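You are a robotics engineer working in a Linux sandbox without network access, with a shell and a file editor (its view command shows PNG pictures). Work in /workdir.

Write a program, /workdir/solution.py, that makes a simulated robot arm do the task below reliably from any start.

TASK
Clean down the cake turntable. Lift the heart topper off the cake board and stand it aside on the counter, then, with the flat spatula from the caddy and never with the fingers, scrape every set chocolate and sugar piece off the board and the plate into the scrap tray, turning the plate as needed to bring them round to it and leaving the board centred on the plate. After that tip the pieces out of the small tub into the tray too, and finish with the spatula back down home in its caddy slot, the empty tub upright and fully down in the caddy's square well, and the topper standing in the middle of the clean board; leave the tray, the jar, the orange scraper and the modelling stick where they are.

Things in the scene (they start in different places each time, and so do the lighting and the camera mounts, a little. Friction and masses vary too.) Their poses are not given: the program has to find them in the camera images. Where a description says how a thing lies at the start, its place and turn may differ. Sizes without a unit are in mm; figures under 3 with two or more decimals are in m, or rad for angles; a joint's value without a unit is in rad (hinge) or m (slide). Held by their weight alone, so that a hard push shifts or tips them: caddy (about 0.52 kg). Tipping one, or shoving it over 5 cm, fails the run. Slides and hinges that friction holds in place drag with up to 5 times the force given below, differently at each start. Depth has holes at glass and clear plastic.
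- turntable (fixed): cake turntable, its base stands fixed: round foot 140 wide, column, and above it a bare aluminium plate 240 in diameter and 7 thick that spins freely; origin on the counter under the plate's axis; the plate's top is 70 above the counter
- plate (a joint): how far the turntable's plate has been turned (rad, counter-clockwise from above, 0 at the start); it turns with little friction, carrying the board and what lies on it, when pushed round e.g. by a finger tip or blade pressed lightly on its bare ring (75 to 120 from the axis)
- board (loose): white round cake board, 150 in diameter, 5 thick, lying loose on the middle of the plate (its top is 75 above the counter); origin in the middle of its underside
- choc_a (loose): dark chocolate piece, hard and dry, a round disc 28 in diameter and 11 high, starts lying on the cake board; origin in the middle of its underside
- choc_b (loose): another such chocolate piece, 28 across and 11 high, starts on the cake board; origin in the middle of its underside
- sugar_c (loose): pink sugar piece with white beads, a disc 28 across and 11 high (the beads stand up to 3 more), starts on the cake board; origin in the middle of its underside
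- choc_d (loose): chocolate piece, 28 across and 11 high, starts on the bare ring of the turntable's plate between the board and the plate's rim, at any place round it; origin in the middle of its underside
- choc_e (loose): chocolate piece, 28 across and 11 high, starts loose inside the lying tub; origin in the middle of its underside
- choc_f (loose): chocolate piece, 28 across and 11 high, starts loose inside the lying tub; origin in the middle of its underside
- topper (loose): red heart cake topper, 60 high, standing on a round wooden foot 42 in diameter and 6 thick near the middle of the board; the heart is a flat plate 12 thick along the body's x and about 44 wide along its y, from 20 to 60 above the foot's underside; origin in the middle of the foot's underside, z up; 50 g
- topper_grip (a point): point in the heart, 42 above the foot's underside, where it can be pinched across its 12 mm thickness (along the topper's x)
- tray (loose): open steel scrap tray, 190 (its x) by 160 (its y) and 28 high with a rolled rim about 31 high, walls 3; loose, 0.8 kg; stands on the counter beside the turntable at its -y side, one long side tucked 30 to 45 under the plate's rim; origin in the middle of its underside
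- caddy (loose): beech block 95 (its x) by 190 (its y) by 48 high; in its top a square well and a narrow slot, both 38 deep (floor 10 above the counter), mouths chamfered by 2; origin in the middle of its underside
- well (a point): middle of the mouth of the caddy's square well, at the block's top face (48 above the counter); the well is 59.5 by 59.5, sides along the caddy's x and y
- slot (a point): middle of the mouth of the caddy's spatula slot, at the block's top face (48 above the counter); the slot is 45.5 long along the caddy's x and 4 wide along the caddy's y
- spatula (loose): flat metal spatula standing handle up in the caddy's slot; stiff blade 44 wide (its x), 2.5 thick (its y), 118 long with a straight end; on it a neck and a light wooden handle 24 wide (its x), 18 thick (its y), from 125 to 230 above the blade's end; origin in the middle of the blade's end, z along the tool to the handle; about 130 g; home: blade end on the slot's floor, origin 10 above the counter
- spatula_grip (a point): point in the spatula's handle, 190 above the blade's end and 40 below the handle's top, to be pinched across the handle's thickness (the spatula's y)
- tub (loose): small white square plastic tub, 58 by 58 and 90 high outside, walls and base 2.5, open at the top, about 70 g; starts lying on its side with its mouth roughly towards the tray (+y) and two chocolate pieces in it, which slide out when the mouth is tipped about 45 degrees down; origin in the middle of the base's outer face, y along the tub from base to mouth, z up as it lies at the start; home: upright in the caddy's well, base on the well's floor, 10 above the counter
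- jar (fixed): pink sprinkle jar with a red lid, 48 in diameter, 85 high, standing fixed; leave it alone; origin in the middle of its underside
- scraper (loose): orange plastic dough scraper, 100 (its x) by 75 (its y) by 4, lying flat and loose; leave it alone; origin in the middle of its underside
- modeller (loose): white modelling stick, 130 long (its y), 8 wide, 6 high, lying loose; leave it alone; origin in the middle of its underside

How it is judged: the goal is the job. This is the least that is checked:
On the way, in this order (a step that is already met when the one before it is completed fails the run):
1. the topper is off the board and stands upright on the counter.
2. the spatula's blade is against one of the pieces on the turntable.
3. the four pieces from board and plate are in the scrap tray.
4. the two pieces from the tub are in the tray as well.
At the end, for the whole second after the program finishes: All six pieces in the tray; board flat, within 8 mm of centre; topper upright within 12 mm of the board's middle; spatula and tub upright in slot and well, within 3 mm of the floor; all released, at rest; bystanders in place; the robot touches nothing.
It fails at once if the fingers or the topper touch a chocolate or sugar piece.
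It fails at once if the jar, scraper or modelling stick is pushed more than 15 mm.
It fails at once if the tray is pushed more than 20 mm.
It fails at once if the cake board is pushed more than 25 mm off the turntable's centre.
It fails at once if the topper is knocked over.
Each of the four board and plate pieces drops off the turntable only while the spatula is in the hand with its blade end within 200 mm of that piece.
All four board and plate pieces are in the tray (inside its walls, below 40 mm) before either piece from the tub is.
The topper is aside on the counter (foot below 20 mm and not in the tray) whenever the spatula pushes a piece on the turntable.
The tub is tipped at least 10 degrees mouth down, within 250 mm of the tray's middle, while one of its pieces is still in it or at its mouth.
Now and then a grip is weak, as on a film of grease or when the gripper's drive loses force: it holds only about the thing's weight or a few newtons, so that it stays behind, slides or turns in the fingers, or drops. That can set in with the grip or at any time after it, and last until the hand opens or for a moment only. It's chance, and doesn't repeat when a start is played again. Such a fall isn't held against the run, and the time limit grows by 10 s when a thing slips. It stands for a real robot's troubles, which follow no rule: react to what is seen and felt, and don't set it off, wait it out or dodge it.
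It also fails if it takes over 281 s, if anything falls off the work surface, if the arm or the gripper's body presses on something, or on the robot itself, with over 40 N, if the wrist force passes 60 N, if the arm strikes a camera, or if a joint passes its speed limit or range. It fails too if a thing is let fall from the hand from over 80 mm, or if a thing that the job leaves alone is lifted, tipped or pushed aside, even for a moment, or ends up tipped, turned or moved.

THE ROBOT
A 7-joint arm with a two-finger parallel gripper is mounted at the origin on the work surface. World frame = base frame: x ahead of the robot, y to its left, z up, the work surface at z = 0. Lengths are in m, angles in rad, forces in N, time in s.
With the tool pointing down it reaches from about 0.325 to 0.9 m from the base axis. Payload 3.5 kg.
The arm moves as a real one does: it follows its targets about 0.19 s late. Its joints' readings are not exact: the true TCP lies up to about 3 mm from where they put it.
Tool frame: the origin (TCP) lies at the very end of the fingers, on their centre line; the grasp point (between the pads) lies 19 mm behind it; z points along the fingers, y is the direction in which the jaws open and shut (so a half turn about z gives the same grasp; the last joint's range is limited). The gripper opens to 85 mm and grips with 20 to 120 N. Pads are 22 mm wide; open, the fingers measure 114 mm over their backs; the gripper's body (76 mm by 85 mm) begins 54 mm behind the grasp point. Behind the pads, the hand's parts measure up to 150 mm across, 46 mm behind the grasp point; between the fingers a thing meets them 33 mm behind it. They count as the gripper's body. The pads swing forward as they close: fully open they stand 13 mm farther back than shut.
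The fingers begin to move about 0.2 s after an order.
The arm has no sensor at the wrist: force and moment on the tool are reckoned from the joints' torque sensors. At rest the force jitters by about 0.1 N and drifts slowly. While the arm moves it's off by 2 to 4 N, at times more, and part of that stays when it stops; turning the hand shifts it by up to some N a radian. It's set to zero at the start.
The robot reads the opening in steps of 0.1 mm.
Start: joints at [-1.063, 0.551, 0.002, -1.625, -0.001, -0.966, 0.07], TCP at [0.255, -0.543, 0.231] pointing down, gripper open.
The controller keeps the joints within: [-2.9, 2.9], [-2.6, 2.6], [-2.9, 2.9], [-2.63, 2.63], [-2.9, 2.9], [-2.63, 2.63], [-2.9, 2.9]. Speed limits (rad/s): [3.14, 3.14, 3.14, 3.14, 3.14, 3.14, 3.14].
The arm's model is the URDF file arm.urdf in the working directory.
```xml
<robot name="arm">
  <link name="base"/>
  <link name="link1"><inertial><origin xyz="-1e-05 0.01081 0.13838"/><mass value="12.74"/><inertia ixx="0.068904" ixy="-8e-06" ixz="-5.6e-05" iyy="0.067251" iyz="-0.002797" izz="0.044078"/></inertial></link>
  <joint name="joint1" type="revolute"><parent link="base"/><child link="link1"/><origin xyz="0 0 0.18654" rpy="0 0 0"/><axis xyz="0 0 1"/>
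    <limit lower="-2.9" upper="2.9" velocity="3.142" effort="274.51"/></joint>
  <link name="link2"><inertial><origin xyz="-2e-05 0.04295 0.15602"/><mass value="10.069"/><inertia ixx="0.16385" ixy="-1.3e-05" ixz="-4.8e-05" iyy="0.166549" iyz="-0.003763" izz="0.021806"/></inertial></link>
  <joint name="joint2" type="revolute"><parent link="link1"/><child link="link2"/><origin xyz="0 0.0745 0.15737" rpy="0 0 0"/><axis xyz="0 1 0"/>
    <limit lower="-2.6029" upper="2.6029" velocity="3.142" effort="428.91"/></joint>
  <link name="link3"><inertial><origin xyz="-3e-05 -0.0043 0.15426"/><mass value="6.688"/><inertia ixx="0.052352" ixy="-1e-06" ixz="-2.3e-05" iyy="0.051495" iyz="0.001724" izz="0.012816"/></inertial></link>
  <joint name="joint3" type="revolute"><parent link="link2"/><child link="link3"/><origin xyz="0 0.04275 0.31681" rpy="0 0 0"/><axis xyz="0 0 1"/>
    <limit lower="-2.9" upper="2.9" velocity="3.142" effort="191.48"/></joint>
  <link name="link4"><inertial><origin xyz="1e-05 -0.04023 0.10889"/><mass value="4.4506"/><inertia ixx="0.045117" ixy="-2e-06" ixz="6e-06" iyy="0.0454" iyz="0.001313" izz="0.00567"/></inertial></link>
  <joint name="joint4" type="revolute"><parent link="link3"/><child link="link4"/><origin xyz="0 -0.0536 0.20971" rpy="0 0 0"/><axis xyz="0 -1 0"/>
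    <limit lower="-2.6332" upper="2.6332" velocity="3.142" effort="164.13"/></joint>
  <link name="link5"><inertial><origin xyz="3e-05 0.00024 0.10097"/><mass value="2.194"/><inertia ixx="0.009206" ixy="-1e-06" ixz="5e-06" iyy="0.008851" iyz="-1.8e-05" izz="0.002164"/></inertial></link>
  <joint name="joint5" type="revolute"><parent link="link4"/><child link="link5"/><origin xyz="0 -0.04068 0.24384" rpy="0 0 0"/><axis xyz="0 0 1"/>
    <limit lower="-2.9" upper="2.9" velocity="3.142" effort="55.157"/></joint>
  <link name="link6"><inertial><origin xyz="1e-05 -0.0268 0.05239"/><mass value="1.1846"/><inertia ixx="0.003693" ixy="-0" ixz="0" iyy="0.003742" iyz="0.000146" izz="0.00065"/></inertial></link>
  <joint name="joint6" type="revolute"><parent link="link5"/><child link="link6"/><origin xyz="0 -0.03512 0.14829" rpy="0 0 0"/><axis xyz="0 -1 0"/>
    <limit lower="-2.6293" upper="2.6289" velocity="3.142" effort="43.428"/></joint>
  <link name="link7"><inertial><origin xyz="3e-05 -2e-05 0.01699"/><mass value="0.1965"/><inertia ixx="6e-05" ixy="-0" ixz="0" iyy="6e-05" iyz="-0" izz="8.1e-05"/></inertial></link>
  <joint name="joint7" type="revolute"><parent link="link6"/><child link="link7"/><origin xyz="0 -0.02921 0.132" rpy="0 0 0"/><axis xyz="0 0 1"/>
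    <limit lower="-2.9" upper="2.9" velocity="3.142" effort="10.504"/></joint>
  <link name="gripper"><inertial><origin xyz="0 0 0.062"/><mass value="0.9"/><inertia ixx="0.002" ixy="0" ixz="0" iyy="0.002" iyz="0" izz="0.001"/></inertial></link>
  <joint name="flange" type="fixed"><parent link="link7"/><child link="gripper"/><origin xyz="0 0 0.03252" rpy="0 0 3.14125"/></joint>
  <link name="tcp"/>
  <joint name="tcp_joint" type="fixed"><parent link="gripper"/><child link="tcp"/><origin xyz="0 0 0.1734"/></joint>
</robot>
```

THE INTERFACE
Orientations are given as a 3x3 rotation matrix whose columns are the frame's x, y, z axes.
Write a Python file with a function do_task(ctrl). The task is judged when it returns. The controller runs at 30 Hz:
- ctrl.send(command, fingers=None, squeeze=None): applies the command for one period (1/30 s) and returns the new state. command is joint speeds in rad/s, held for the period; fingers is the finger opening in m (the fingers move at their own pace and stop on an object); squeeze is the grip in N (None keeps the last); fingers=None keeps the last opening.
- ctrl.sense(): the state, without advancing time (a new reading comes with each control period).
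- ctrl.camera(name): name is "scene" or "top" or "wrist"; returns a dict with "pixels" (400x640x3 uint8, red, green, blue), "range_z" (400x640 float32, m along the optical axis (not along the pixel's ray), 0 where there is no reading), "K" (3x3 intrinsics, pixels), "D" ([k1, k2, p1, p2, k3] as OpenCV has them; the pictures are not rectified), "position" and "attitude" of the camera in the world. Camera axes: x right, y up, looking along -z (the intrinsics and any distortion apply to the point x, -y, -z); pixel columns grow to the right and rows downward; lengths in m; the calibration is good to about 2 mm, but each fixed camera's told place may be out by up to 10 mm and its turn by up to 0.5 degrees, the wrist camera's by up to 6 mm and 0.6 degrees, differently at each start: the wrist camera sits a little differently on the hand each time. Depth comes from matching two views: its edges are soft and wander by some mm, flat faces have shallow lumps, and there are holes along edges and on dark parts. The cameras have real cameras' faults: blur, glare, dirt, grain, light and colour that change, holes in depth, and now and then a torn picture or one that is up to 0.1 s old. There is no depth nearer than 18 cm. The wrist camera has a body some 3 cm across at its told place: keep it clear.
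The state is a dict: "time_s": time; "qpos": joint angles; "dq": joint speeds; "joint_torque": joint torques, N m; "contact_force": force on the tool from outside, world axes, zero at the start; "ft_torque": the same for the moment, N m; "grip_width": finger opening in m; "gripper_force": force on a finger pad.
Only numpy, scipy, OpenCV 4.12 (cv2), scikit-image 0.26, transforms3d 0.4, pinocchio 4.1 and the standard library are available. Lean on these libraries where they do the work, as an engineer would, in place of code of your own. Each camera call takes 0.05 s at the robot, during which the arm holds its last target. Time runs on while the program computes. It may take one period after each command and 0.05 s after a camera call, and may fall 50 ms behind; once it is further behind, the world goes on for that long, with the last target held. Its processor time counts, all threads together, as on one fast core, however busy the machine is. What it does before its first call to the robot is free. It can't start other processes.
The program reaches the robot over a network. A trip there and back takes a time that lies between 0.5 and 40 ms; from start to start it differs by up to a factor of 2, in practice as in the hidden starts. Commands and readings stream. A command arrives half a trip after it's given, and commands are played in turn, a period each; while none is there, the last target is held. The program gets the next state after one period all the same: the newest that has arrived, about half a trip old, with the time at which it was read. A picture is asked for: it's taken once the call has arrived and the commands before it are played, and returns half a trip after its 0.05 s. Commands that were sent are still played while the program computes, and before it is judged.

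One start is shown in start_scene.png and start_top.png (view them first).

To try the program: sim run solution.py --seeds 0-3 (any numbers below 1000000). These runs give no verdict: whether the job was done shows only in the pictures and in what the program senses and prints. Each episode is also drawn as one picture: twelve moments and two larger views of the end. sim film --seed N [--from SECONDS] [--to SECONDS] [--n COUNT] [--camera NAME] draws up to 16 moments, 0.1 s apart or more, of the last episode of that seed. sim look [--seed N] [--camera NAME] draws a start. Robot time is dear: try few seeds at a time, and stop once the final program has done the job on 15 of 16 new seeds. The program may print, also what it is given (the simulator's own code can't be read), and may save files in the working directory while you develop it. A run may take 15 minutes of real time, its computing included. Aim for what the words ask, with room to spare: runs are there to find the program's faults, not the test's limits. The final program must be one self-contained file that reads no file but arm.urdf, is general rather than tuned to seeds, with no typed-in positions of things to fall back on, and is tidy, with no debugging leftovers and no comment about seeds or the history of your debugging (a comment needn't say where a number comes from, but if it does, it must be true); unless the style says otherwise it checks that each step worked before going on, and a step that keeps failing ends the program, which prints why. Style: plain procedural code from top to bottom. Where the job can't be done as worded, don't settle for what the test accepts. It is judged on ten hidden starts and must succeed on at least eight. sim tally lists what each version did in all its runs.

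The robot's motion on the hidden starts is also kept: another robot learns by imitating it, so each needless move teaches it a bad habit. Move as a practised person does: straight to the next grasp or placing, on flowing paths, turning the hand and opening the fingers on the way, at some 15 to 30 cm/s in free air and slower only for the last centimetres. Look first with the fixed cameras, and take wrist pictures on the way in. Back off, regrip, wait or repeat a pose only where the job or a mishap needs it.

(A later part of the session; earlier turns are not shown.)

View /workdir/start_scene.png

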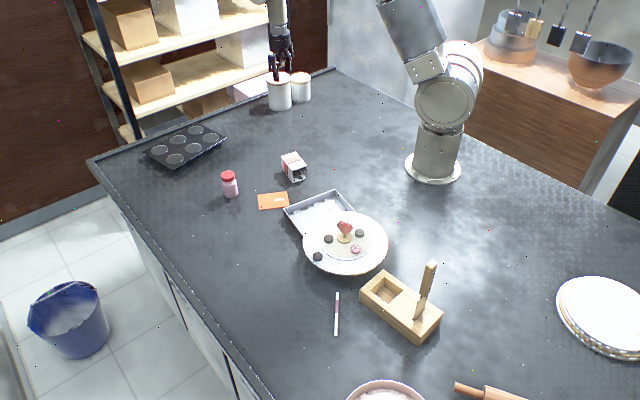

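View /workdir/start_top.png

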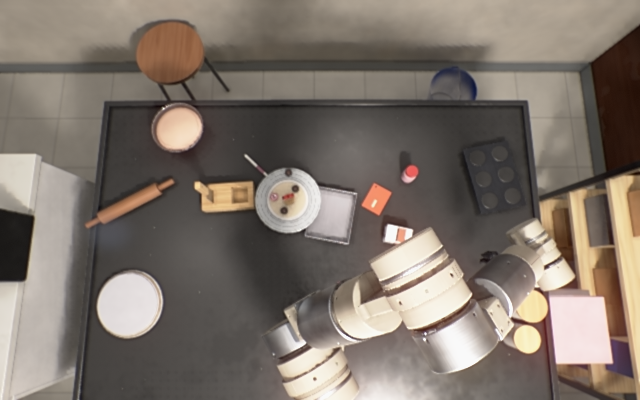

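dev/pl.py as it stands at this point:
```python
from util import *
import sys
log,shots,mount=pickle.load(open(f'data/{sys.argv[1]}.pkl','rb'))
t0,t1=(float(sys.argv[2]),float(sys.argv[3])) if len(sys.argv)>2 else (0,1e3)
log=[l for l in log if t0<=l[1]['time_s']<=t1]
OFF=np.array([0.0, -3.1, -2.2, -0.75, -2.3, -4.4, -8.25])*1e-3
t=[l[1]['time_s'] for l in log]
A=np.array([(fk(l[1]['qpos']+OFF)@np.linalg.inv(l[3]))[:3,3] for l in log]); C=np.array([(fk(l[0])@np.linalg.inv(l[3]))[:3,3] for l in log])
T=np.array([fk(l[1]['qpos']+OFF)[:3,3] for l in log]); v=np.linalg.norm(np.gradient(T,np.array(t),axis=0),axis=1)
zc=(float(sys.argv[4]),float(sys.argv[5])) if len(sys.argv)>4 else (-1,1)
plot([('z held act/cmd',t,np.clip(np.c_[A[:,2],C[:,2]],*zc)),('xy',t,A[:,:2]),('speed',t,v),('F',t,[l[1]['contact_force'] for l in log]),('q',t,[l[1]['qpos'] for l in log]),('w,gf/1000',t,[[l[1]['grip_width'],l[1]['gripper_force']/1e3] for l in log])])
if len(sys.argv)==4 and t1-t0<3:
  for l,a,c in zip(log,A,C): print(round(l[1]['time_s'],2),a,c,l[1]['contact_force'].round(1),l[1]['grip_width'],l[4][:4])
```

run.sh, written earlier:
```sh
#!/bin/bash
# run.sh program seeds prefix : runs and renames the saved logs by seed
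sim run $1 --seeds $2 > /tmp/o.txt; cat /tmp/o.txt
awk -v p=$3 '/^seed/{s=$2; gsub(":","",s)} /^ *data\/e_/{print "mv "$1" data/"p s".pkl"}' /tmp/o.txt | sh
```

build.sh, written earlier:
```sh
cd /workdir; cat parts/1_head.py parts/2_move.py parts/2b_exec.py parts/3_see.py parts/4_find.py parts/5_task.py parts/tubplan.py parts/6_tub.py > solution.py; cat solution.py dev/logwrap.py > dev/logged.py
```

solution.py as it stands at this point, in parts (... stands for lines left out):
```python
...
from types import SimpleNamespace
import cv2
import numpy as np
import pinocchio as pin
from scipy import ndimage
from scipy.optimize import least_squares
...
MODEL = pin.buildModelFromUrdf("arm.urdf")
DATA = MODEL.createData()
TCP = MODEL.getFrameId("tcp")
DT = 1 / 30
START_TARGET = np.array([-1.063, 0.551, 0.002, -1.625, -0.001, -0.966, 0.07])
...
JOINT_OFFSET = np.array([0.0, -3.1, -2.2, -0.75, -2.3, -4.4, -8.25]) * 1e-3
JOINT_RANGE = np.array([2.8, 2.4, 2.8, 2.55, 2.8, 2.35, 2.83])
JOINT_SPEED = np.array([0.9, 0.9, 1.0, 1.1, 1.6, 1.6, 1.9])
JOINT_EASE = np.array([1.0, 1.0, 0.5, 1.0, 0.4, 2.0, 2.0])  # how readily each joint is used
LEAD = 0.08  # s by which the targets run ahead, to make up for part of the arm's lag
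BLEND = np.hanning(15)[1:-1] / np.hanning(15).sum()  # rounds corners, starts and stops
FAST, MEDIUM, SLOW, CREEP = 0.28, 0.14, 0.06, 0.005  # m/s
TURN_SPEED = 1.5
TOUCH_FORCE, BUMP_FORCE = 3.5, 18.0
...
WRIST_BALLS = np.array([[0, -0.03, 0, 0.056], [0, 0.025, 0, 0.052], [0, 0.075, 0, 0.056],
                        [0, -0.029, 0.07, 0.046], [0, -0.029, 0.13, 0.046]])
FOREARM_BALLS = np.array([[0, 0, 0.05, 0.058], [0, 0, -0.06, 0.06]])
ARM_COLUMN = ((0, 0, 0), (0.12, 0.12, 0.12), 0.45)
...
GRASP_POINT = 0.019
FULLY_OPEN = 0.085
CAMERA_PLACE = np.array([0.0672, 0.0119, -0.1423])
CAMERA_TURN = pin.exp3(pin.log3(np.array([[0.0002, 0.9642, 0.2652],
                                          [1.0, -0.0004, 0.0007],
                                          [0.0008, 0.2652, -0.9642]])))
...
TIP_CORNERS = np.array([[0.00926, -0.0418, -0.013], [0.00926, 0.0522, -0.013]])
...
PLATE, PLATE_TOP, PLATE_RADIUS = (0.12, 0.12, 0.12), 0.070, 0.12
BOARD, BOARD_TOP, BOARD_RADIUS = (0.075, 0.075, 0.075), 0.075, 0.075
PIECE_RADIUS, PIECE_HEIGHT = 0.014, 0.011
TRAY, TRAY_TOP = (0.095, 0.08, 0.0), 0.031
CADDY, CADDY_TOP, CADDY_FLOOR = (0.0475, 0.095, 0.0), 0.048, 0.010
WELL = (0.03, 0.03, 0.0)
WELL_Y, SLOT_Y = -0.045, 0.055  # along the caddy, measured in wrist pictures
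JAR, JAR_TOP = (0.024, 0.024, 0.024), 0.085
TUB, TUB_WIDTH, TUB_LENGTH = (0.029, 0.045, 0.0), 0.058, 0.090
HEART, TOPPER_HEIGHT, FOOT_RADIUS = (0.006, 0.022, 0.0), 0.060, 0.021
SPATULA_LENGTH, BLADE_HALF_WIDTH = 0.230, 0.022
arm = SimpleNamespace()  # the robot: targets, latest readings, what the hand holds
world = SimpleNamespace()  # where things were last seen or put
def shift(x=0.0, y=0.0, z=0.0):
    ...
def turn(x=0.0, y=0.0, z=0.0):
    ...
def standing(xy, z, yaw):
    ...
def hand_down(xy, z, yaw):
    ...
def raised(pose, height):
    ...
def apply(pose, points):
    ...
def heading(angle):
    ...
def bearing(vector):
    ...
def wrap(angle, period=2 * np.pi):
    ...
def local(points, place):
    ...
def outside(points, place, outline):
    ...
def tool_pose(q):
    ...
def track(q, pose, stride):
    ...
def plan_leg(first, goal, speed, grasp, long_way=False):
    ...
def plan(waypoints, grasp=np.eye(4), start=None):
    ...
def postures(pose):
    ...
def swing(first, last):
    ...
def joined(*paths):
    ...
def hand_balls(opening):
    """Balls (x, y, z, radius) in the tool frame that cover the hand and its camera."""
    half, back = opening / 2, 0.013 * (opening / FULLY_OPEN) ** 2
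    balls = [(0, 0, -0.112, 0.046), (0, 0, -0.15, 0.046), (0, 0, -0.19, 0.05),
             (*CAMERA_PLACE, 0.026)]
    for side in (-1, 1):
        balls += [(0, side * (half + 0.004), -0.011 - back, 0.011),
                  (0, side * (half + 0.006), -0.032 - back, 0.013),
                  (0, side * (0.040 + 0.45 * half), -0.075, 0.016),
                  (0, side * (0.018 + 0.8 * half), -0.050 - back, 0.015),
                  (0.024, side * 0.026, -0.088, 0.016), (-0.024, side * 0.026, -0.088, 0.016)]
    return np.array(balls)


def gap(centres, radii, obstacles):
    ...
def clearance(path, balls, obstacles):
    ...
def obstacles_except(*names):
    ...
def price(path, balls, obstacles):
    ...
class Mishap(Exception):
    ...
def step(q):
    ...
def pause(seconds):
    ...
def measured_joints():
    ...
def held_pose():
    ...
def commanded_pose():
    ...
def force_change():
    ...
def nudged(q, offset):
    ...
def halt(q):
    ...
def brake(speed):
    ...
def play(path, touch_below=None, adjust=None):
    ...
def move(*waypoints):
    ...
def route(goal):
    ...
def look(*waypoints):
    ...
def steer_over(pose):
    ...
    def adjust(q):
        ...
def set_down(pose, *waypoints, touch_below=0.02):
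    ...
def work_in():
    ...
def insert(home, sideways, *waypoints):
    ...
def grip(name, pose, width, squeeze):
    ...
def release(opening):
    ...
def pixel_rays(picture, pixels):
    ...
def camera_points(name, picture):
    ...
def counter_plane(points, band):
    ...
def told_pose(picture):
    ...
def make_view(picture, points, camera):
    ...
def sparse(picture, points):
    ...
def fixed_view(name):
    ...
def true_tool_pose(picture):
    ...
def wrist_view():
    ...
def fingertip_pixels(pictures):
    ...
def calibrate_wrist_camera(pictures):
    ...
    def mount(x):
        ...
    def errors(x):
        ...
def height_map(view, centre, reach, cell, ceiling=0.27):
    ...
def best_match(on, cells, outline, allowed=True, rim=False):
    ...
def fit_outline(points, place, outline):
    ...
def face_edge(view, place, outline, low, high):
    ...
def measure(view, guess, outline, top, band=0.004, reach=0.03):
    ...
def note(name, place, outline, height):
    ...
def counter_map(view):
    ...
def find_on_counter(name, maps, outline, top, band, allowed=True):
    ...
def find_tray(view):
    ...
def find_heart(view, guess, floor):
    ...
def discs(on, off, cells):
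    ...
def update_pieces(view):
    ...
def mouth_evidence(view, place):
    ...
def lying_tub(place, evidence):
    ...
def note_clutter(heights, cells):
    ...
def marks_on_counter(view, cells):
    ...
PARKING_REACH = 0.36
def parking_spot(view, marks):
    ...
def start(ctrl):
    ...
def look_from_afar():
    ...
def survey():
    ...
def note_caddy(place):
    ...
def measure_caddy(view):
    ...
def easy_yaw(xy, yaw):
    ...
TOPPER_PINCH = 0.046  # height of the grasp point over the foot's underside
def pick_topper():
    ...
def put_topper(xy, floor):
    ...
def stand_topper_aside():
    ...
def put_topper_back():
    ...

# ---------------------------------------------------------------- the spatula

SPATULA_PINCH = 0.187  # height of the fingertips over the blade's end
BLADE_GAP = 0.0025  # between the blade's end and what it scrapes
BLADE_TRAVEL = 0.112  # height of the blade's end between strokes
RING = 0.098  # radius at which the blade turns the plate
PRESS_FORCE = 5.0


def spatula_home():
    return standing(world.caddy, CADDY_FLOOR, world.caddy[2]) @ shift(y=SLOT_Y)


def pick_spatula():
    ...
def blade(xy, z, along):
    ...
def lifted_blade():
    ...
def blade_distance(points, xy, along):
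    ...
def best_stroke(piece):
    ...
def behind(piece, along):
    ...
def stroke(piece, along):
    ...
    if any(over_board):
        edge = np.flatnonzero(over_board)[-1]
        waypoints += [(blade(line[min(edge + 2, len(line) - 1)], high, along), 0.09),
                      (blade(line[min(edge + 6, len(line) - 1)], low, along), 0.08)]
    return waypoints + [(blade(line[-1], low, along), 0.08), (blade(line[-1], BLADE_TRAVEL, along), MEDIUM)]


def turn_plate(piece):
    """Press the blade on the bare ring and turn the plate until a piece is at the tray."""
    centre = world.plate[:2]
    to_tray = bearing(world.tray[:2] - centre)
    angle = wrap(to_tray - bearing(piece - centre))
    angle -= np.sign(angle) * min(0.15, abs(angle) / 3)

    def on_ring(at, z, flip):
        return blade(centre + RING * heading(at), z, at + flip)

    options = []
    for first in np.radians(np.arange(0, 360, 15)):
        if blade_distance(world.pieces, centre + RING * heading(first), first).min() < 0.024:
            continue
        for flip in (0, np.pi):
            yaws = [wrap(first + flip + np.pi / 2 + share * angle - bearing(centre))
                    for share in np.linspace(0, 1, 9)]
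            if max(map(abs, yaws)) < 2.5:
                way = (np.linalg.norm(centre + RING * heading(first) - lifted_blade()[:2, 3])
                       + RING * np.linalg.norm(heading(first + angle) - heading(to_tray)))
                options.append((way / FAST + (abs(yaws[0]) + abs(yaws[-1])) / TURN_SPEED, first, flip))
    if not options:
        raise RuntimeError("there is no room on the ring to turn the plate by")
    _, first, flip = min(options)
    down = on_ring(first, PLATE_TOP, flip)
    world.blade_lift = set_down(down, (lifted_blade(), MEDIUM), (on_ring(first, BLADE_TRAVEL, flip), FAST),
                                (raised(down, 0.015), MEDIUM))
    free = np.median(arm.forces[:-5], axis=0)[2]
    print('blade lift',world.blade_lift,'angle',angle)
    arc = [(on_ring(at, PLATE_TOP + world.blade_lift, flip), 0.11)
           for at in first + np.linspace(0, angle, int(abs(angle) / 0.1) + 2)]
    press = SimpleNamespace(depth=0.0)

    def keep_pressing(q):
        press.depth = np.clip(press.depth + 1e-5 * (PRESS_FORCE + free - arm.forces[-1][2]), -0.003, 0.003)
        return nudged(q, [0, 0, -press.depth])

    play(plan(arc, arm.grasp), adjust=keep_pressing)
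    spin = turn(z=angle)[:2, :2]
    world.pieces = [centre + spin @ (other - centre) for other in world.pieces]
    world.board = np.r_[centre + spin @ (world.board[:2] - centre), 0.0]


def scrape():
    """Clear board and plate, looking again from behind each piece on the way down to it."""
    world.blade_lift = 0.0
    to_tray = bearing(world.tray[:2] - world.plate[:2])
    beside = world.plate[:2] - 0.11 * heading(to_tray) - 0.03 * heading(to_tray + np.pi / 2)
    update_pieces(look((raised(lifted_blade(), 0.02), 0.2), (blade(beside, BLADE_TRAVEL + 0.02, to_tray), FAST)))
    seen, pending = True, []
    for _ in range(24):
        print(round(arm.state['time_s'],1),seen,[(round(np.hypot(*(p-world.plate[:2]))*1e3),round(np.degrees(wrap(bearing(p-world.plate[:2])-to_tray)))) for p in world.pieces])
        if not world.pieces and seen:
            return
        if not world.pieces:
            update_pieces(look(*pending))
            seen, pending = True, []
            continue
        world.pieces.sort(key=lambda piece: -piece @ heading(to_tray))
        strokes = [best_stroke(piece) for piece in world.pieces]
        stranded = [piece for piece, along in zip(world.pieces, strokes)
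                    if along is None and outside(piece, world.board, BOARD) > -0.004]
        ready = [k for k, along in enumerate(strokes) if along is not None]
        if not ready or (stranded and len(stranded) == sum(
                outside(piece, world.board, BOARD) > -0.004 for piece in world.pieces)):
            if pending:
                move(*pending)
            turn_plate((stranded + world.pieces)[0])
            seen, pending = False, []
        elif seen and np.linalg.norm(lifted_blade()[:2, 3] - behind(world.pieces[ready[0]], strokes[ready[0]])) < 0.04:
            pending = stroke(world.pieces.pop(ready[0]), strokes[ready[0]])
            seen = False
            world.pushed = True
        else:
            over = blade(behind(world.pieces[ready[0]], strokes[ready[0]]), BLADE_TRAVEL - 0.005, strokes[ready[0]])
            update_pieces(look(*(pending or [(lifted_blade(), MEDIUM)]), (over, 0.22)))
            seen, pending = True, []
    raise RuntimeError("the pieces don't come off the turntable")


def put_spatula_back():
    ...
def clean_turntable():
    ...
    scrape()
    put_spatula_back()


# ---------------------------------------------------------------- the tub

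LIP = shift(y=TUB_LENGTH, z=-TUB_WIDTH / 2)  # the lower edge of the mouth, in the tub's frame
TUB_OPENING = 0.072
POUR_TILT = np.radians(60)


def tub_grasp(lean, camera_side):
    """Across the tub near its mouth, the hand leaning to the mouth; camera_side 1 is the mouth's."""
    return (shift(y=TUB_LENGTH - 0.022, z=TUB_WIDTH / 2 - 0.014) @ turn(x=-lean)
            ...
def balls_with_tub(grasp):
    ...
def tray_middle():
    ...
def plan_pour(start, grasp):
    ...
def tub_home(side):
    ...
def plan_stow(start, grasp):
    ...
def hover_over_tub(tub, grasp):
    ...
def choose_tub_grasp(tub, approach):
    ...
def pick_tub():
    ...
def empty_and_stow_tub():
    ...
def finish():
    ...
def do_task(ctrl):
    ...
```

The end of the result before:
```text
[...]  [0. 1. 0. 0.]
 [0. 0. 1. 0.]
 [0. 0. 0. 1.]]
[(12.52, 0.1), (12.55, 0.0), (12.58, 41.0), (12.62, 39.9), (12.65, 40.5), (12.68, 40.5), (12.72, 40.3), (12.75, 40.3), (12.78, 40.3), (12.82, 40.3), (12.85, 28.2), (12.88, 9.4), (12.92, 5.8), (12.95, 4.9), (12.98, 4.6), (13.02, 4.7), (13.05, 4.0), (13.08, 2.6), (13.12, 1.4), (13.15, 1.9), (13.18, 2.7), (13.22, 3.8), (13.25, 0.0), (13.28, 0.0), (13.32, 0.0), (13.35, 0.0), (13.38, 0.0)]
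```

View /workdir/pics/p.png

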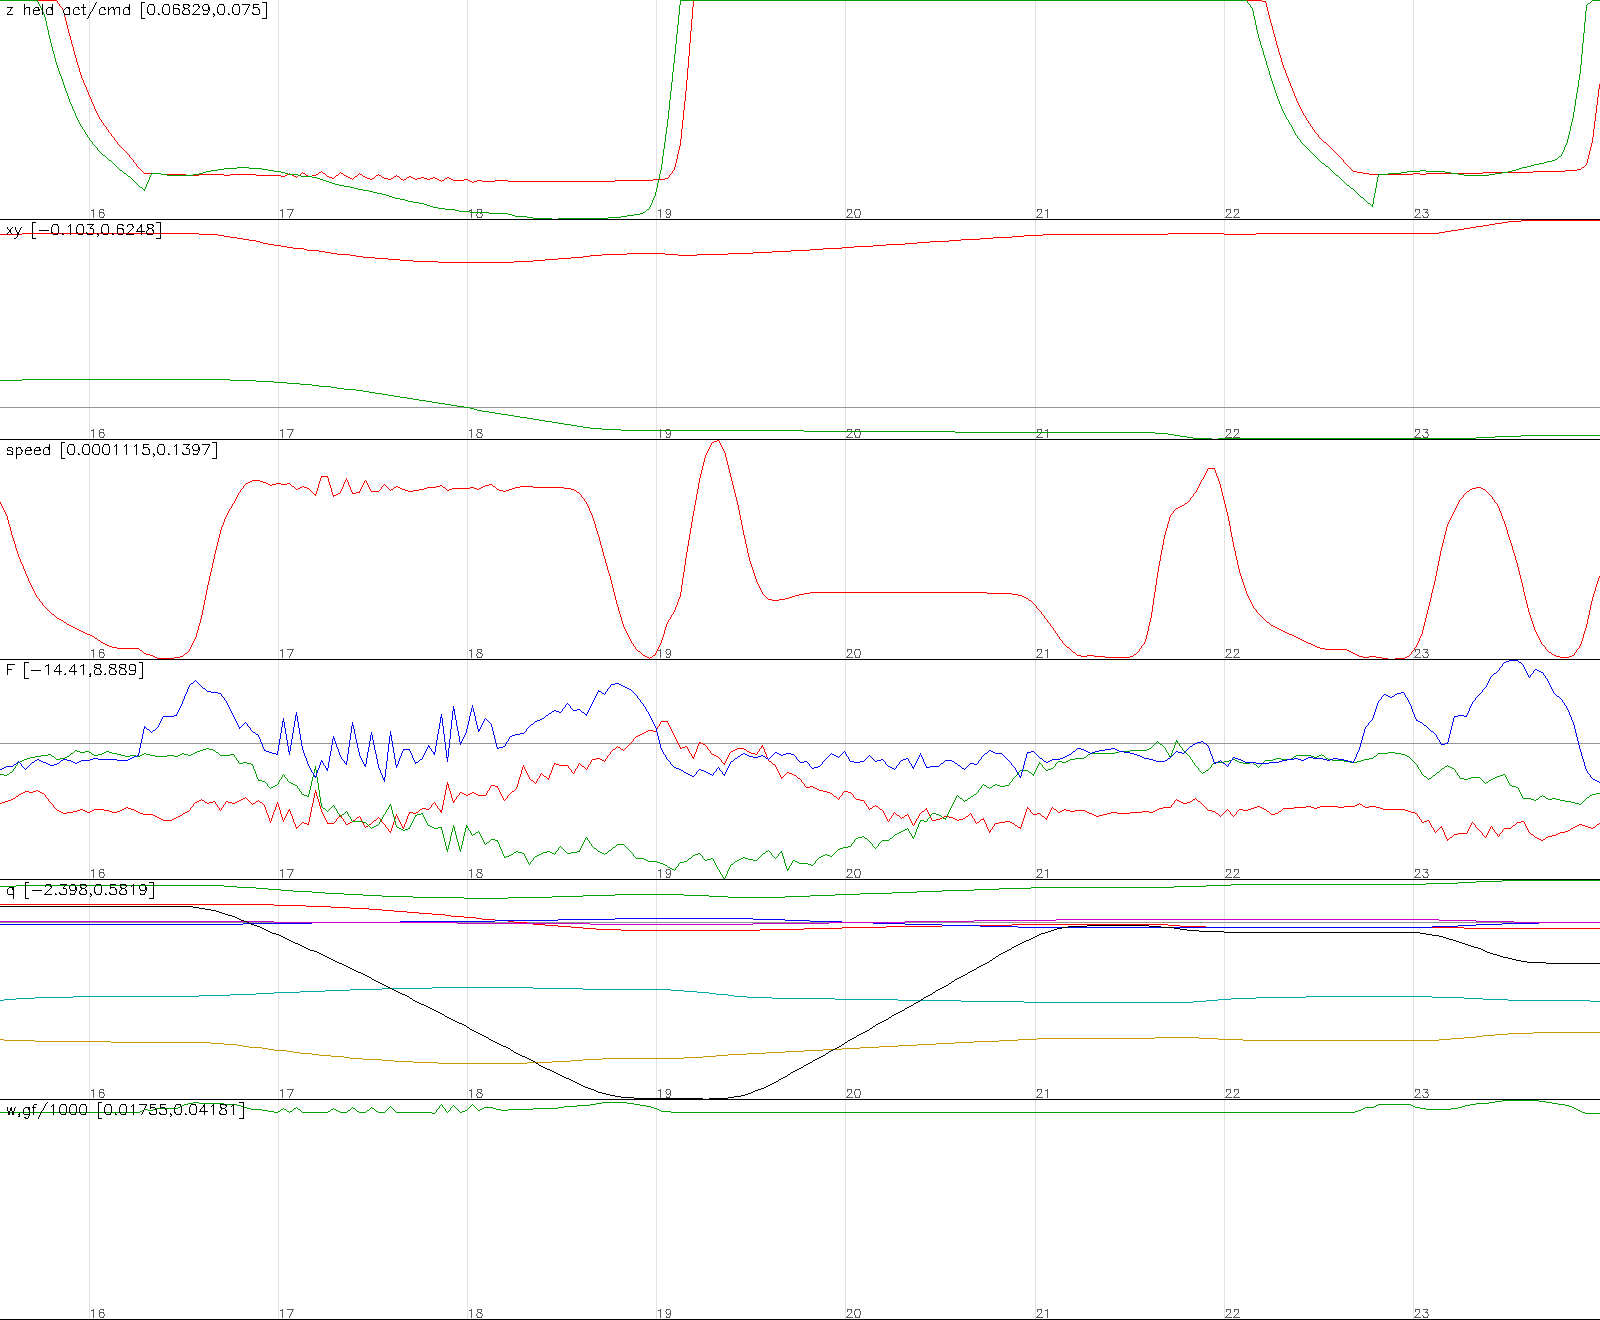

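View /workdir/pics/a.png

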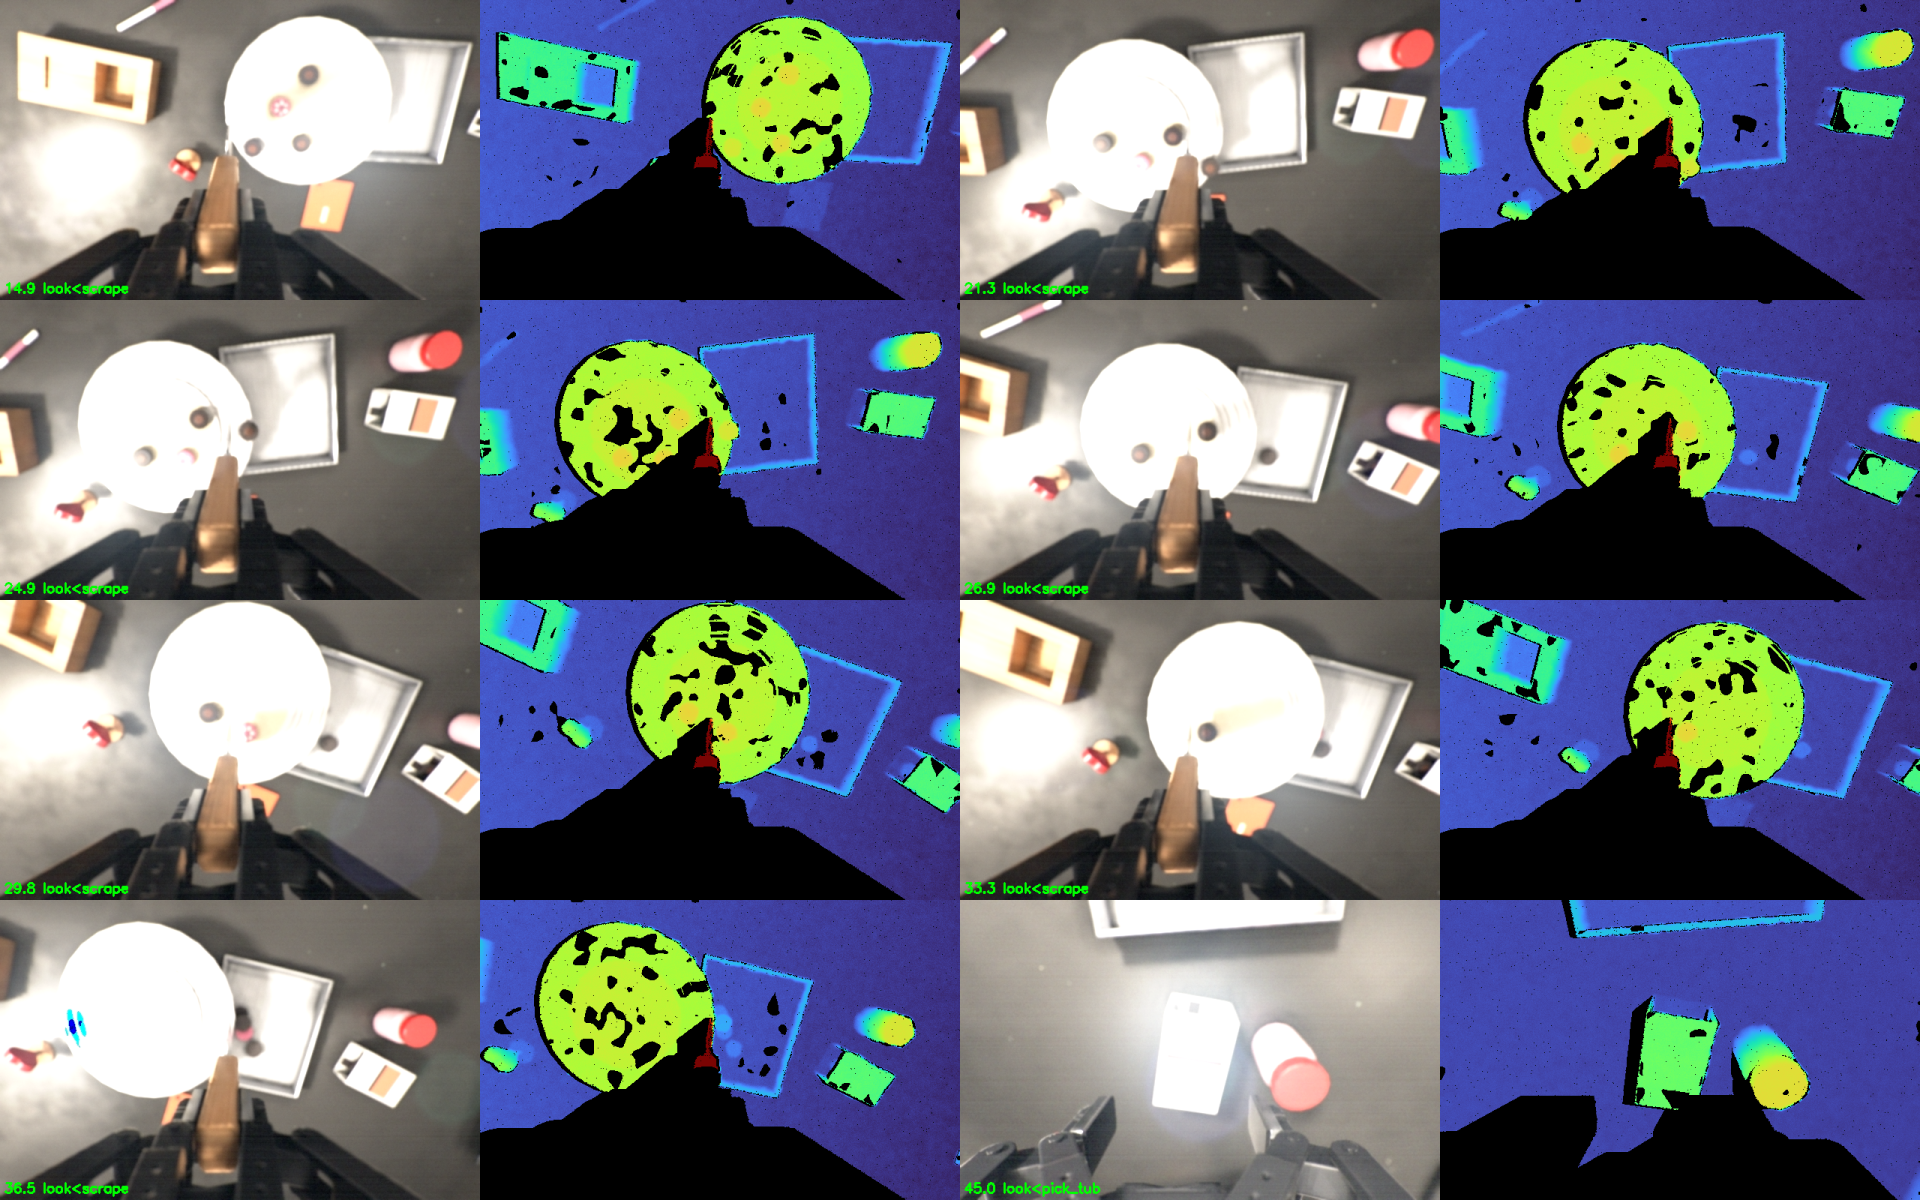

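```bash
cd /workdir; python3 - <<'E'
s=open('parts/2_move.py').read()
a=s.index("        balls += [(0, side * (half + 0.004)"); b=s.index("    return np.array(balls)")
s=s[:a]+'''        balls += [(0, side * (half + 0.004), -0.011 - back, 0.011),
                  (0, side * (half + 0.005), -0.03 - back, 0.013),
                  (0, side * (0.047 + 0.3 * half), -0.088, 0.016)]
        for edge in (-1, 1):
            balls += [(edge * 0.009, side * (half + 0.008), -0.045 - back, 0.011),
                      (edge * 0.007, side * (half + 0.026), -0.051 - back, 0.009),
                      (edge * 0.024, side * 0.026, -0.088, 0.016)]
'''+s[b:]
open('parts/2_move.py','w').write(s)

s=open('parts/5_task.py').read()
a=s.index("def turn_plate"); b=s.index("def scrape")
s=s[:a]+'''def turn_plate(piece, angle=None):
    """Press a corner of the blade on the bare ring and turn the plate until a piece is at the tray."""
    centre = world.plate[:2]
    to_tray = bearing(world.tray[:2] - centre)
    if angle is None:
        angle = wrap(to_tray - bearing(piece - centre))
        angle -= np.sign(angle) * min(0.1, abs(angle) / 3)
    now = lifted_blade()
    options = []
    for first in np.radians(np.arange(0, 360, 10)):
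        ahead = [np.sign(angle) * wrap(bearing(other - centre) - first) for other in world.pieces
                 if outside(other, world.board, BOARD) > -0.004]
        if any(-0.65 < gap_angle < 1.2 for gap_angle in ahead):
            continue
        for side in (-1, 1):  # the blade's other corner stays outside the ring throughout
            outward = wrap(bearing(side * now[:2, 0]) - first - angle / 2)
            slack = max(1.6 - abs(angle) / 2, 0)
            twist = np.clip(outward, -slack, slack) - outward
            way = (np.linalg.norm(centre + RING * heading(first) - now[:2, 3])
                   + RING * np.linalg.norm(heading(first + angle) - heading(to_tray)))
            options.append((way / FAST + 2 * abs(twist) / TURN_SPEED, first, side, twist))
    if not options:
        raise RuntimeError("there is no room on the ring to turn the plate by")
    _, first, side, twist = min(options)

    def on_ring(at, z):
        return (standing(centre + RING * heading(at), z, bearing(now[:2, 0]) + twist)
                @ turn(y=-side * 0.107) @ shift(x=side * BLADE_HALF_WIDTH))

    landed = set_down(on_ring(first, PLATE_TOP), (now, MEDIUM), (on_ring(first, BLADE_TRAVEL), FAST),
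                      (on_ring(first, PLATE_TOP + 0.015), MEDIUM))
    free = np.median(arm.forces[:-5], axis=0)[2]
    print('landed', landed, 'angle', np.degrees(angle), side, twist)
    arc = [(on_ring(at, PLATE_TOP + landed), 0.11)
           for at in first + np.linspace(0, angle, int(abs(angle) / 0.1) + 2)]
    offset = np.array([0.0, 0.0, -0.0006])

    def keep_pressing(q):
        offset[2] = np.clip(offset[2] + 1.5e-5 * (arm.forces[-1][2] - free - PRESS_FORCE), -0.004, 0.002)
        return nudged(q, offset)

    play(plan(arc, arm.grasp), adjust=keep_pressing)
    spin = turn(z=angle)[:2, :2]
    world.pieces = [centre + spin @ (other - centre) for other in world.pieces]
    world.board = np.r_[centre + spin @ (world.board[:2] - centre), 0.0]


'''+s[b:]
s=s.replace("PRESS_FORCE = 5.0","PRESS_FORCE = 8.0")
open('parts/5_task.py','w').write(s)
s=open('parts/tubplan.py').read()
s=s.replace("TUB_OPENING = 0.072","TUB_OPENING = 0.067")
open('parts/tubplan.py','w').write(s)
E
cat > dev/tx.py <<'E'

def corner_first(home, toward, half, aside, height, tilt):
    corner = shift(*(home[:2, 3] + half * toward), CADDY_FLOOR)
    return (shift(*(aside * toward), CADDY_TOP - CADDY_FLOOR + height) @ corner
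            @ turn(x=-tilt * toward[1], y=tilt * toward[0]) @ np.linalg.inv(corner) @ home)

def do_task(ctrl):
    start(ctrl); survey(); stand_topper_aside(); pick_spatula()
    to_tray = bearing(world.tray[:2] - world.plate[:2])
    beside = world.plate[:2] - 0.11 * heading(to_tray) - 0.03 * heading(to_tray + np.pi / 2)
    show=lambda: print([(round(np.hypot(*(p-world.plate[:2]))*1e3),round(np.degrees(wrap(bearing(p-world.plate[:2])-to_tray)))) for p in sorted(world.pieces,key=lambda p:bearing(p-world.plate[:2]))])
    for a in (2.6,-1.2,None):
        show(); update_pieces(look((raised(lifted_blade(), 0.02), 0.2), (blade(beside, BLADE_TRAVEL + 0.02, to_tray), FAST))); show()
        if a: turn_plate(None,a)
    put_spatula_back()
    pick_tub()
    move((raised(held_pose(), 0.11), 0.2))
    stow, home, _ = plan_stow(arm.q, arm.grasp)
    play(stow)
    away=-home[:2,2]; side=home[:2,0]*(-1 if home[:2,0]@heading(world.caddy[2]+np.pi/2)>0 else 1); toward=away+side
    P=lambda *a: corner_first(home,toward,.029,*a)
    print('in',arm.state['time_s'],play(plan([(P(-.003,.012,.12),.06),(P(-.003,-.0035,.12),.03),(P(.0015,-.004,.12),.014),(P(.0015,-.008,0),.022),(P(.001,-.032,0),.06),(P(.001,-.04,0),.008)],arm.grasp),touch_below=.014),held_pose()[2,3])
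    ctrl.camera('wrist'); release(TUB_OPENING+.004); pause(.3); ctrl.camera('wrist')
E
sh dev/build.sh; cat solution.py dev/tx.py dev/logwrap.py > dev/x.py; dev/run.sh dev/x.py 1-2 x;  python3 dev/pl.py x1 15 26 0.066 0.078; cp pics/p.png pics/p1.png; python3 dev/pl.py x2 35 60 0.0 0.07
```

View /workdir/pics/p1.png

View /workdir/pics/p.png

```text
seed 1: ran (42.52 s, 0.49 s of it while the program computed)
  peaks (forces smoothed over 0.04 s; joint_speed as a share of its limit): {'wrist_N': 13.54, 'joint_speed': 0.47}
  printed:
    [(101, -70), (48, -63), (51, 62), (4, 136), (49, -175)]
    [(101, -70), (48, -63), (51, 64), (49, -173)]
    landed -0.00042842819513014274 angle 148.96902673401405 -1 0.0
    [(49, -24), (101, 79), (48, 86), (51, -147)]
    [(51, -36), (100, 70), (47, 75), (51, -155)]
    landed -0.0004677612716116608 angle -68.75493541569878 1 0.0
    [(100, 1), (47, 6), (51, 137), (51, -105)]
    [(50, -76), (101, 27), (48, 33), (49, 164)]
    Traceback (most recent call last):
      File "/workdir/dev/x.py", line 1316, in do_task
        _task(SimpleNamespace(send=send, camera=camera, sense=ctrl.sense))
        ~~~~~^^^^^^^^^^^^^^^^^^^^^^^^^^^^^^^^^^^^^^^^^^^^^^^^^^^^^^^^^^^^^
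      File "/workdir/dev/x.py", line 1293, in do_task
        put_spatula_back()
        ~~~~~~~~~~~~~~~~^^
      File "/workdir/dev/x.py", line 1105, in put_spatula_back
        raise Mishap("the spatula didn't go into its slot")
    program.Mishap: the spatula didn't go into its slot
    data/e_1799221882103204.pkl
seed 2: ran (43.87 s, 0.86 s of it while the program computed)
  peaks (forces smoothed over 0.04 s; joint_speed as a share of its limit): {'wrist_N': 15.91, 'joint_speed': 0.45}
  printed:
    [(51, -82), (17, -27), (101, 69), (49, 103), (46, -171)]
    [(51, -82), (101, 69), (50, 101), (47, -175)]
    landed -0.0003662325423185453 angle 148.96902673401405 -1 0.0
    [(50, -110), (47, -26), (51, 67), (101, -142)]
    [(49, -113), (47, -30), (51, 60), (100, -148)]
    landed -7.34462034454042e-05 angle -68.75493541569878 1 0.0
    [(47, -99), (51, -8), (100, 144), (49, 178)]
    [(46, -95), (52, -5), (100, 146), (48, -178)]
    in 38.8667 True 0.010982799509864957
    data/e_1799221886595706.pkl
seed 1 drawn, picture: /workdir/pics/film_32_1.png
seed 2 drawn, picture: /workdir/pics/film_32_2.png
2 run
```

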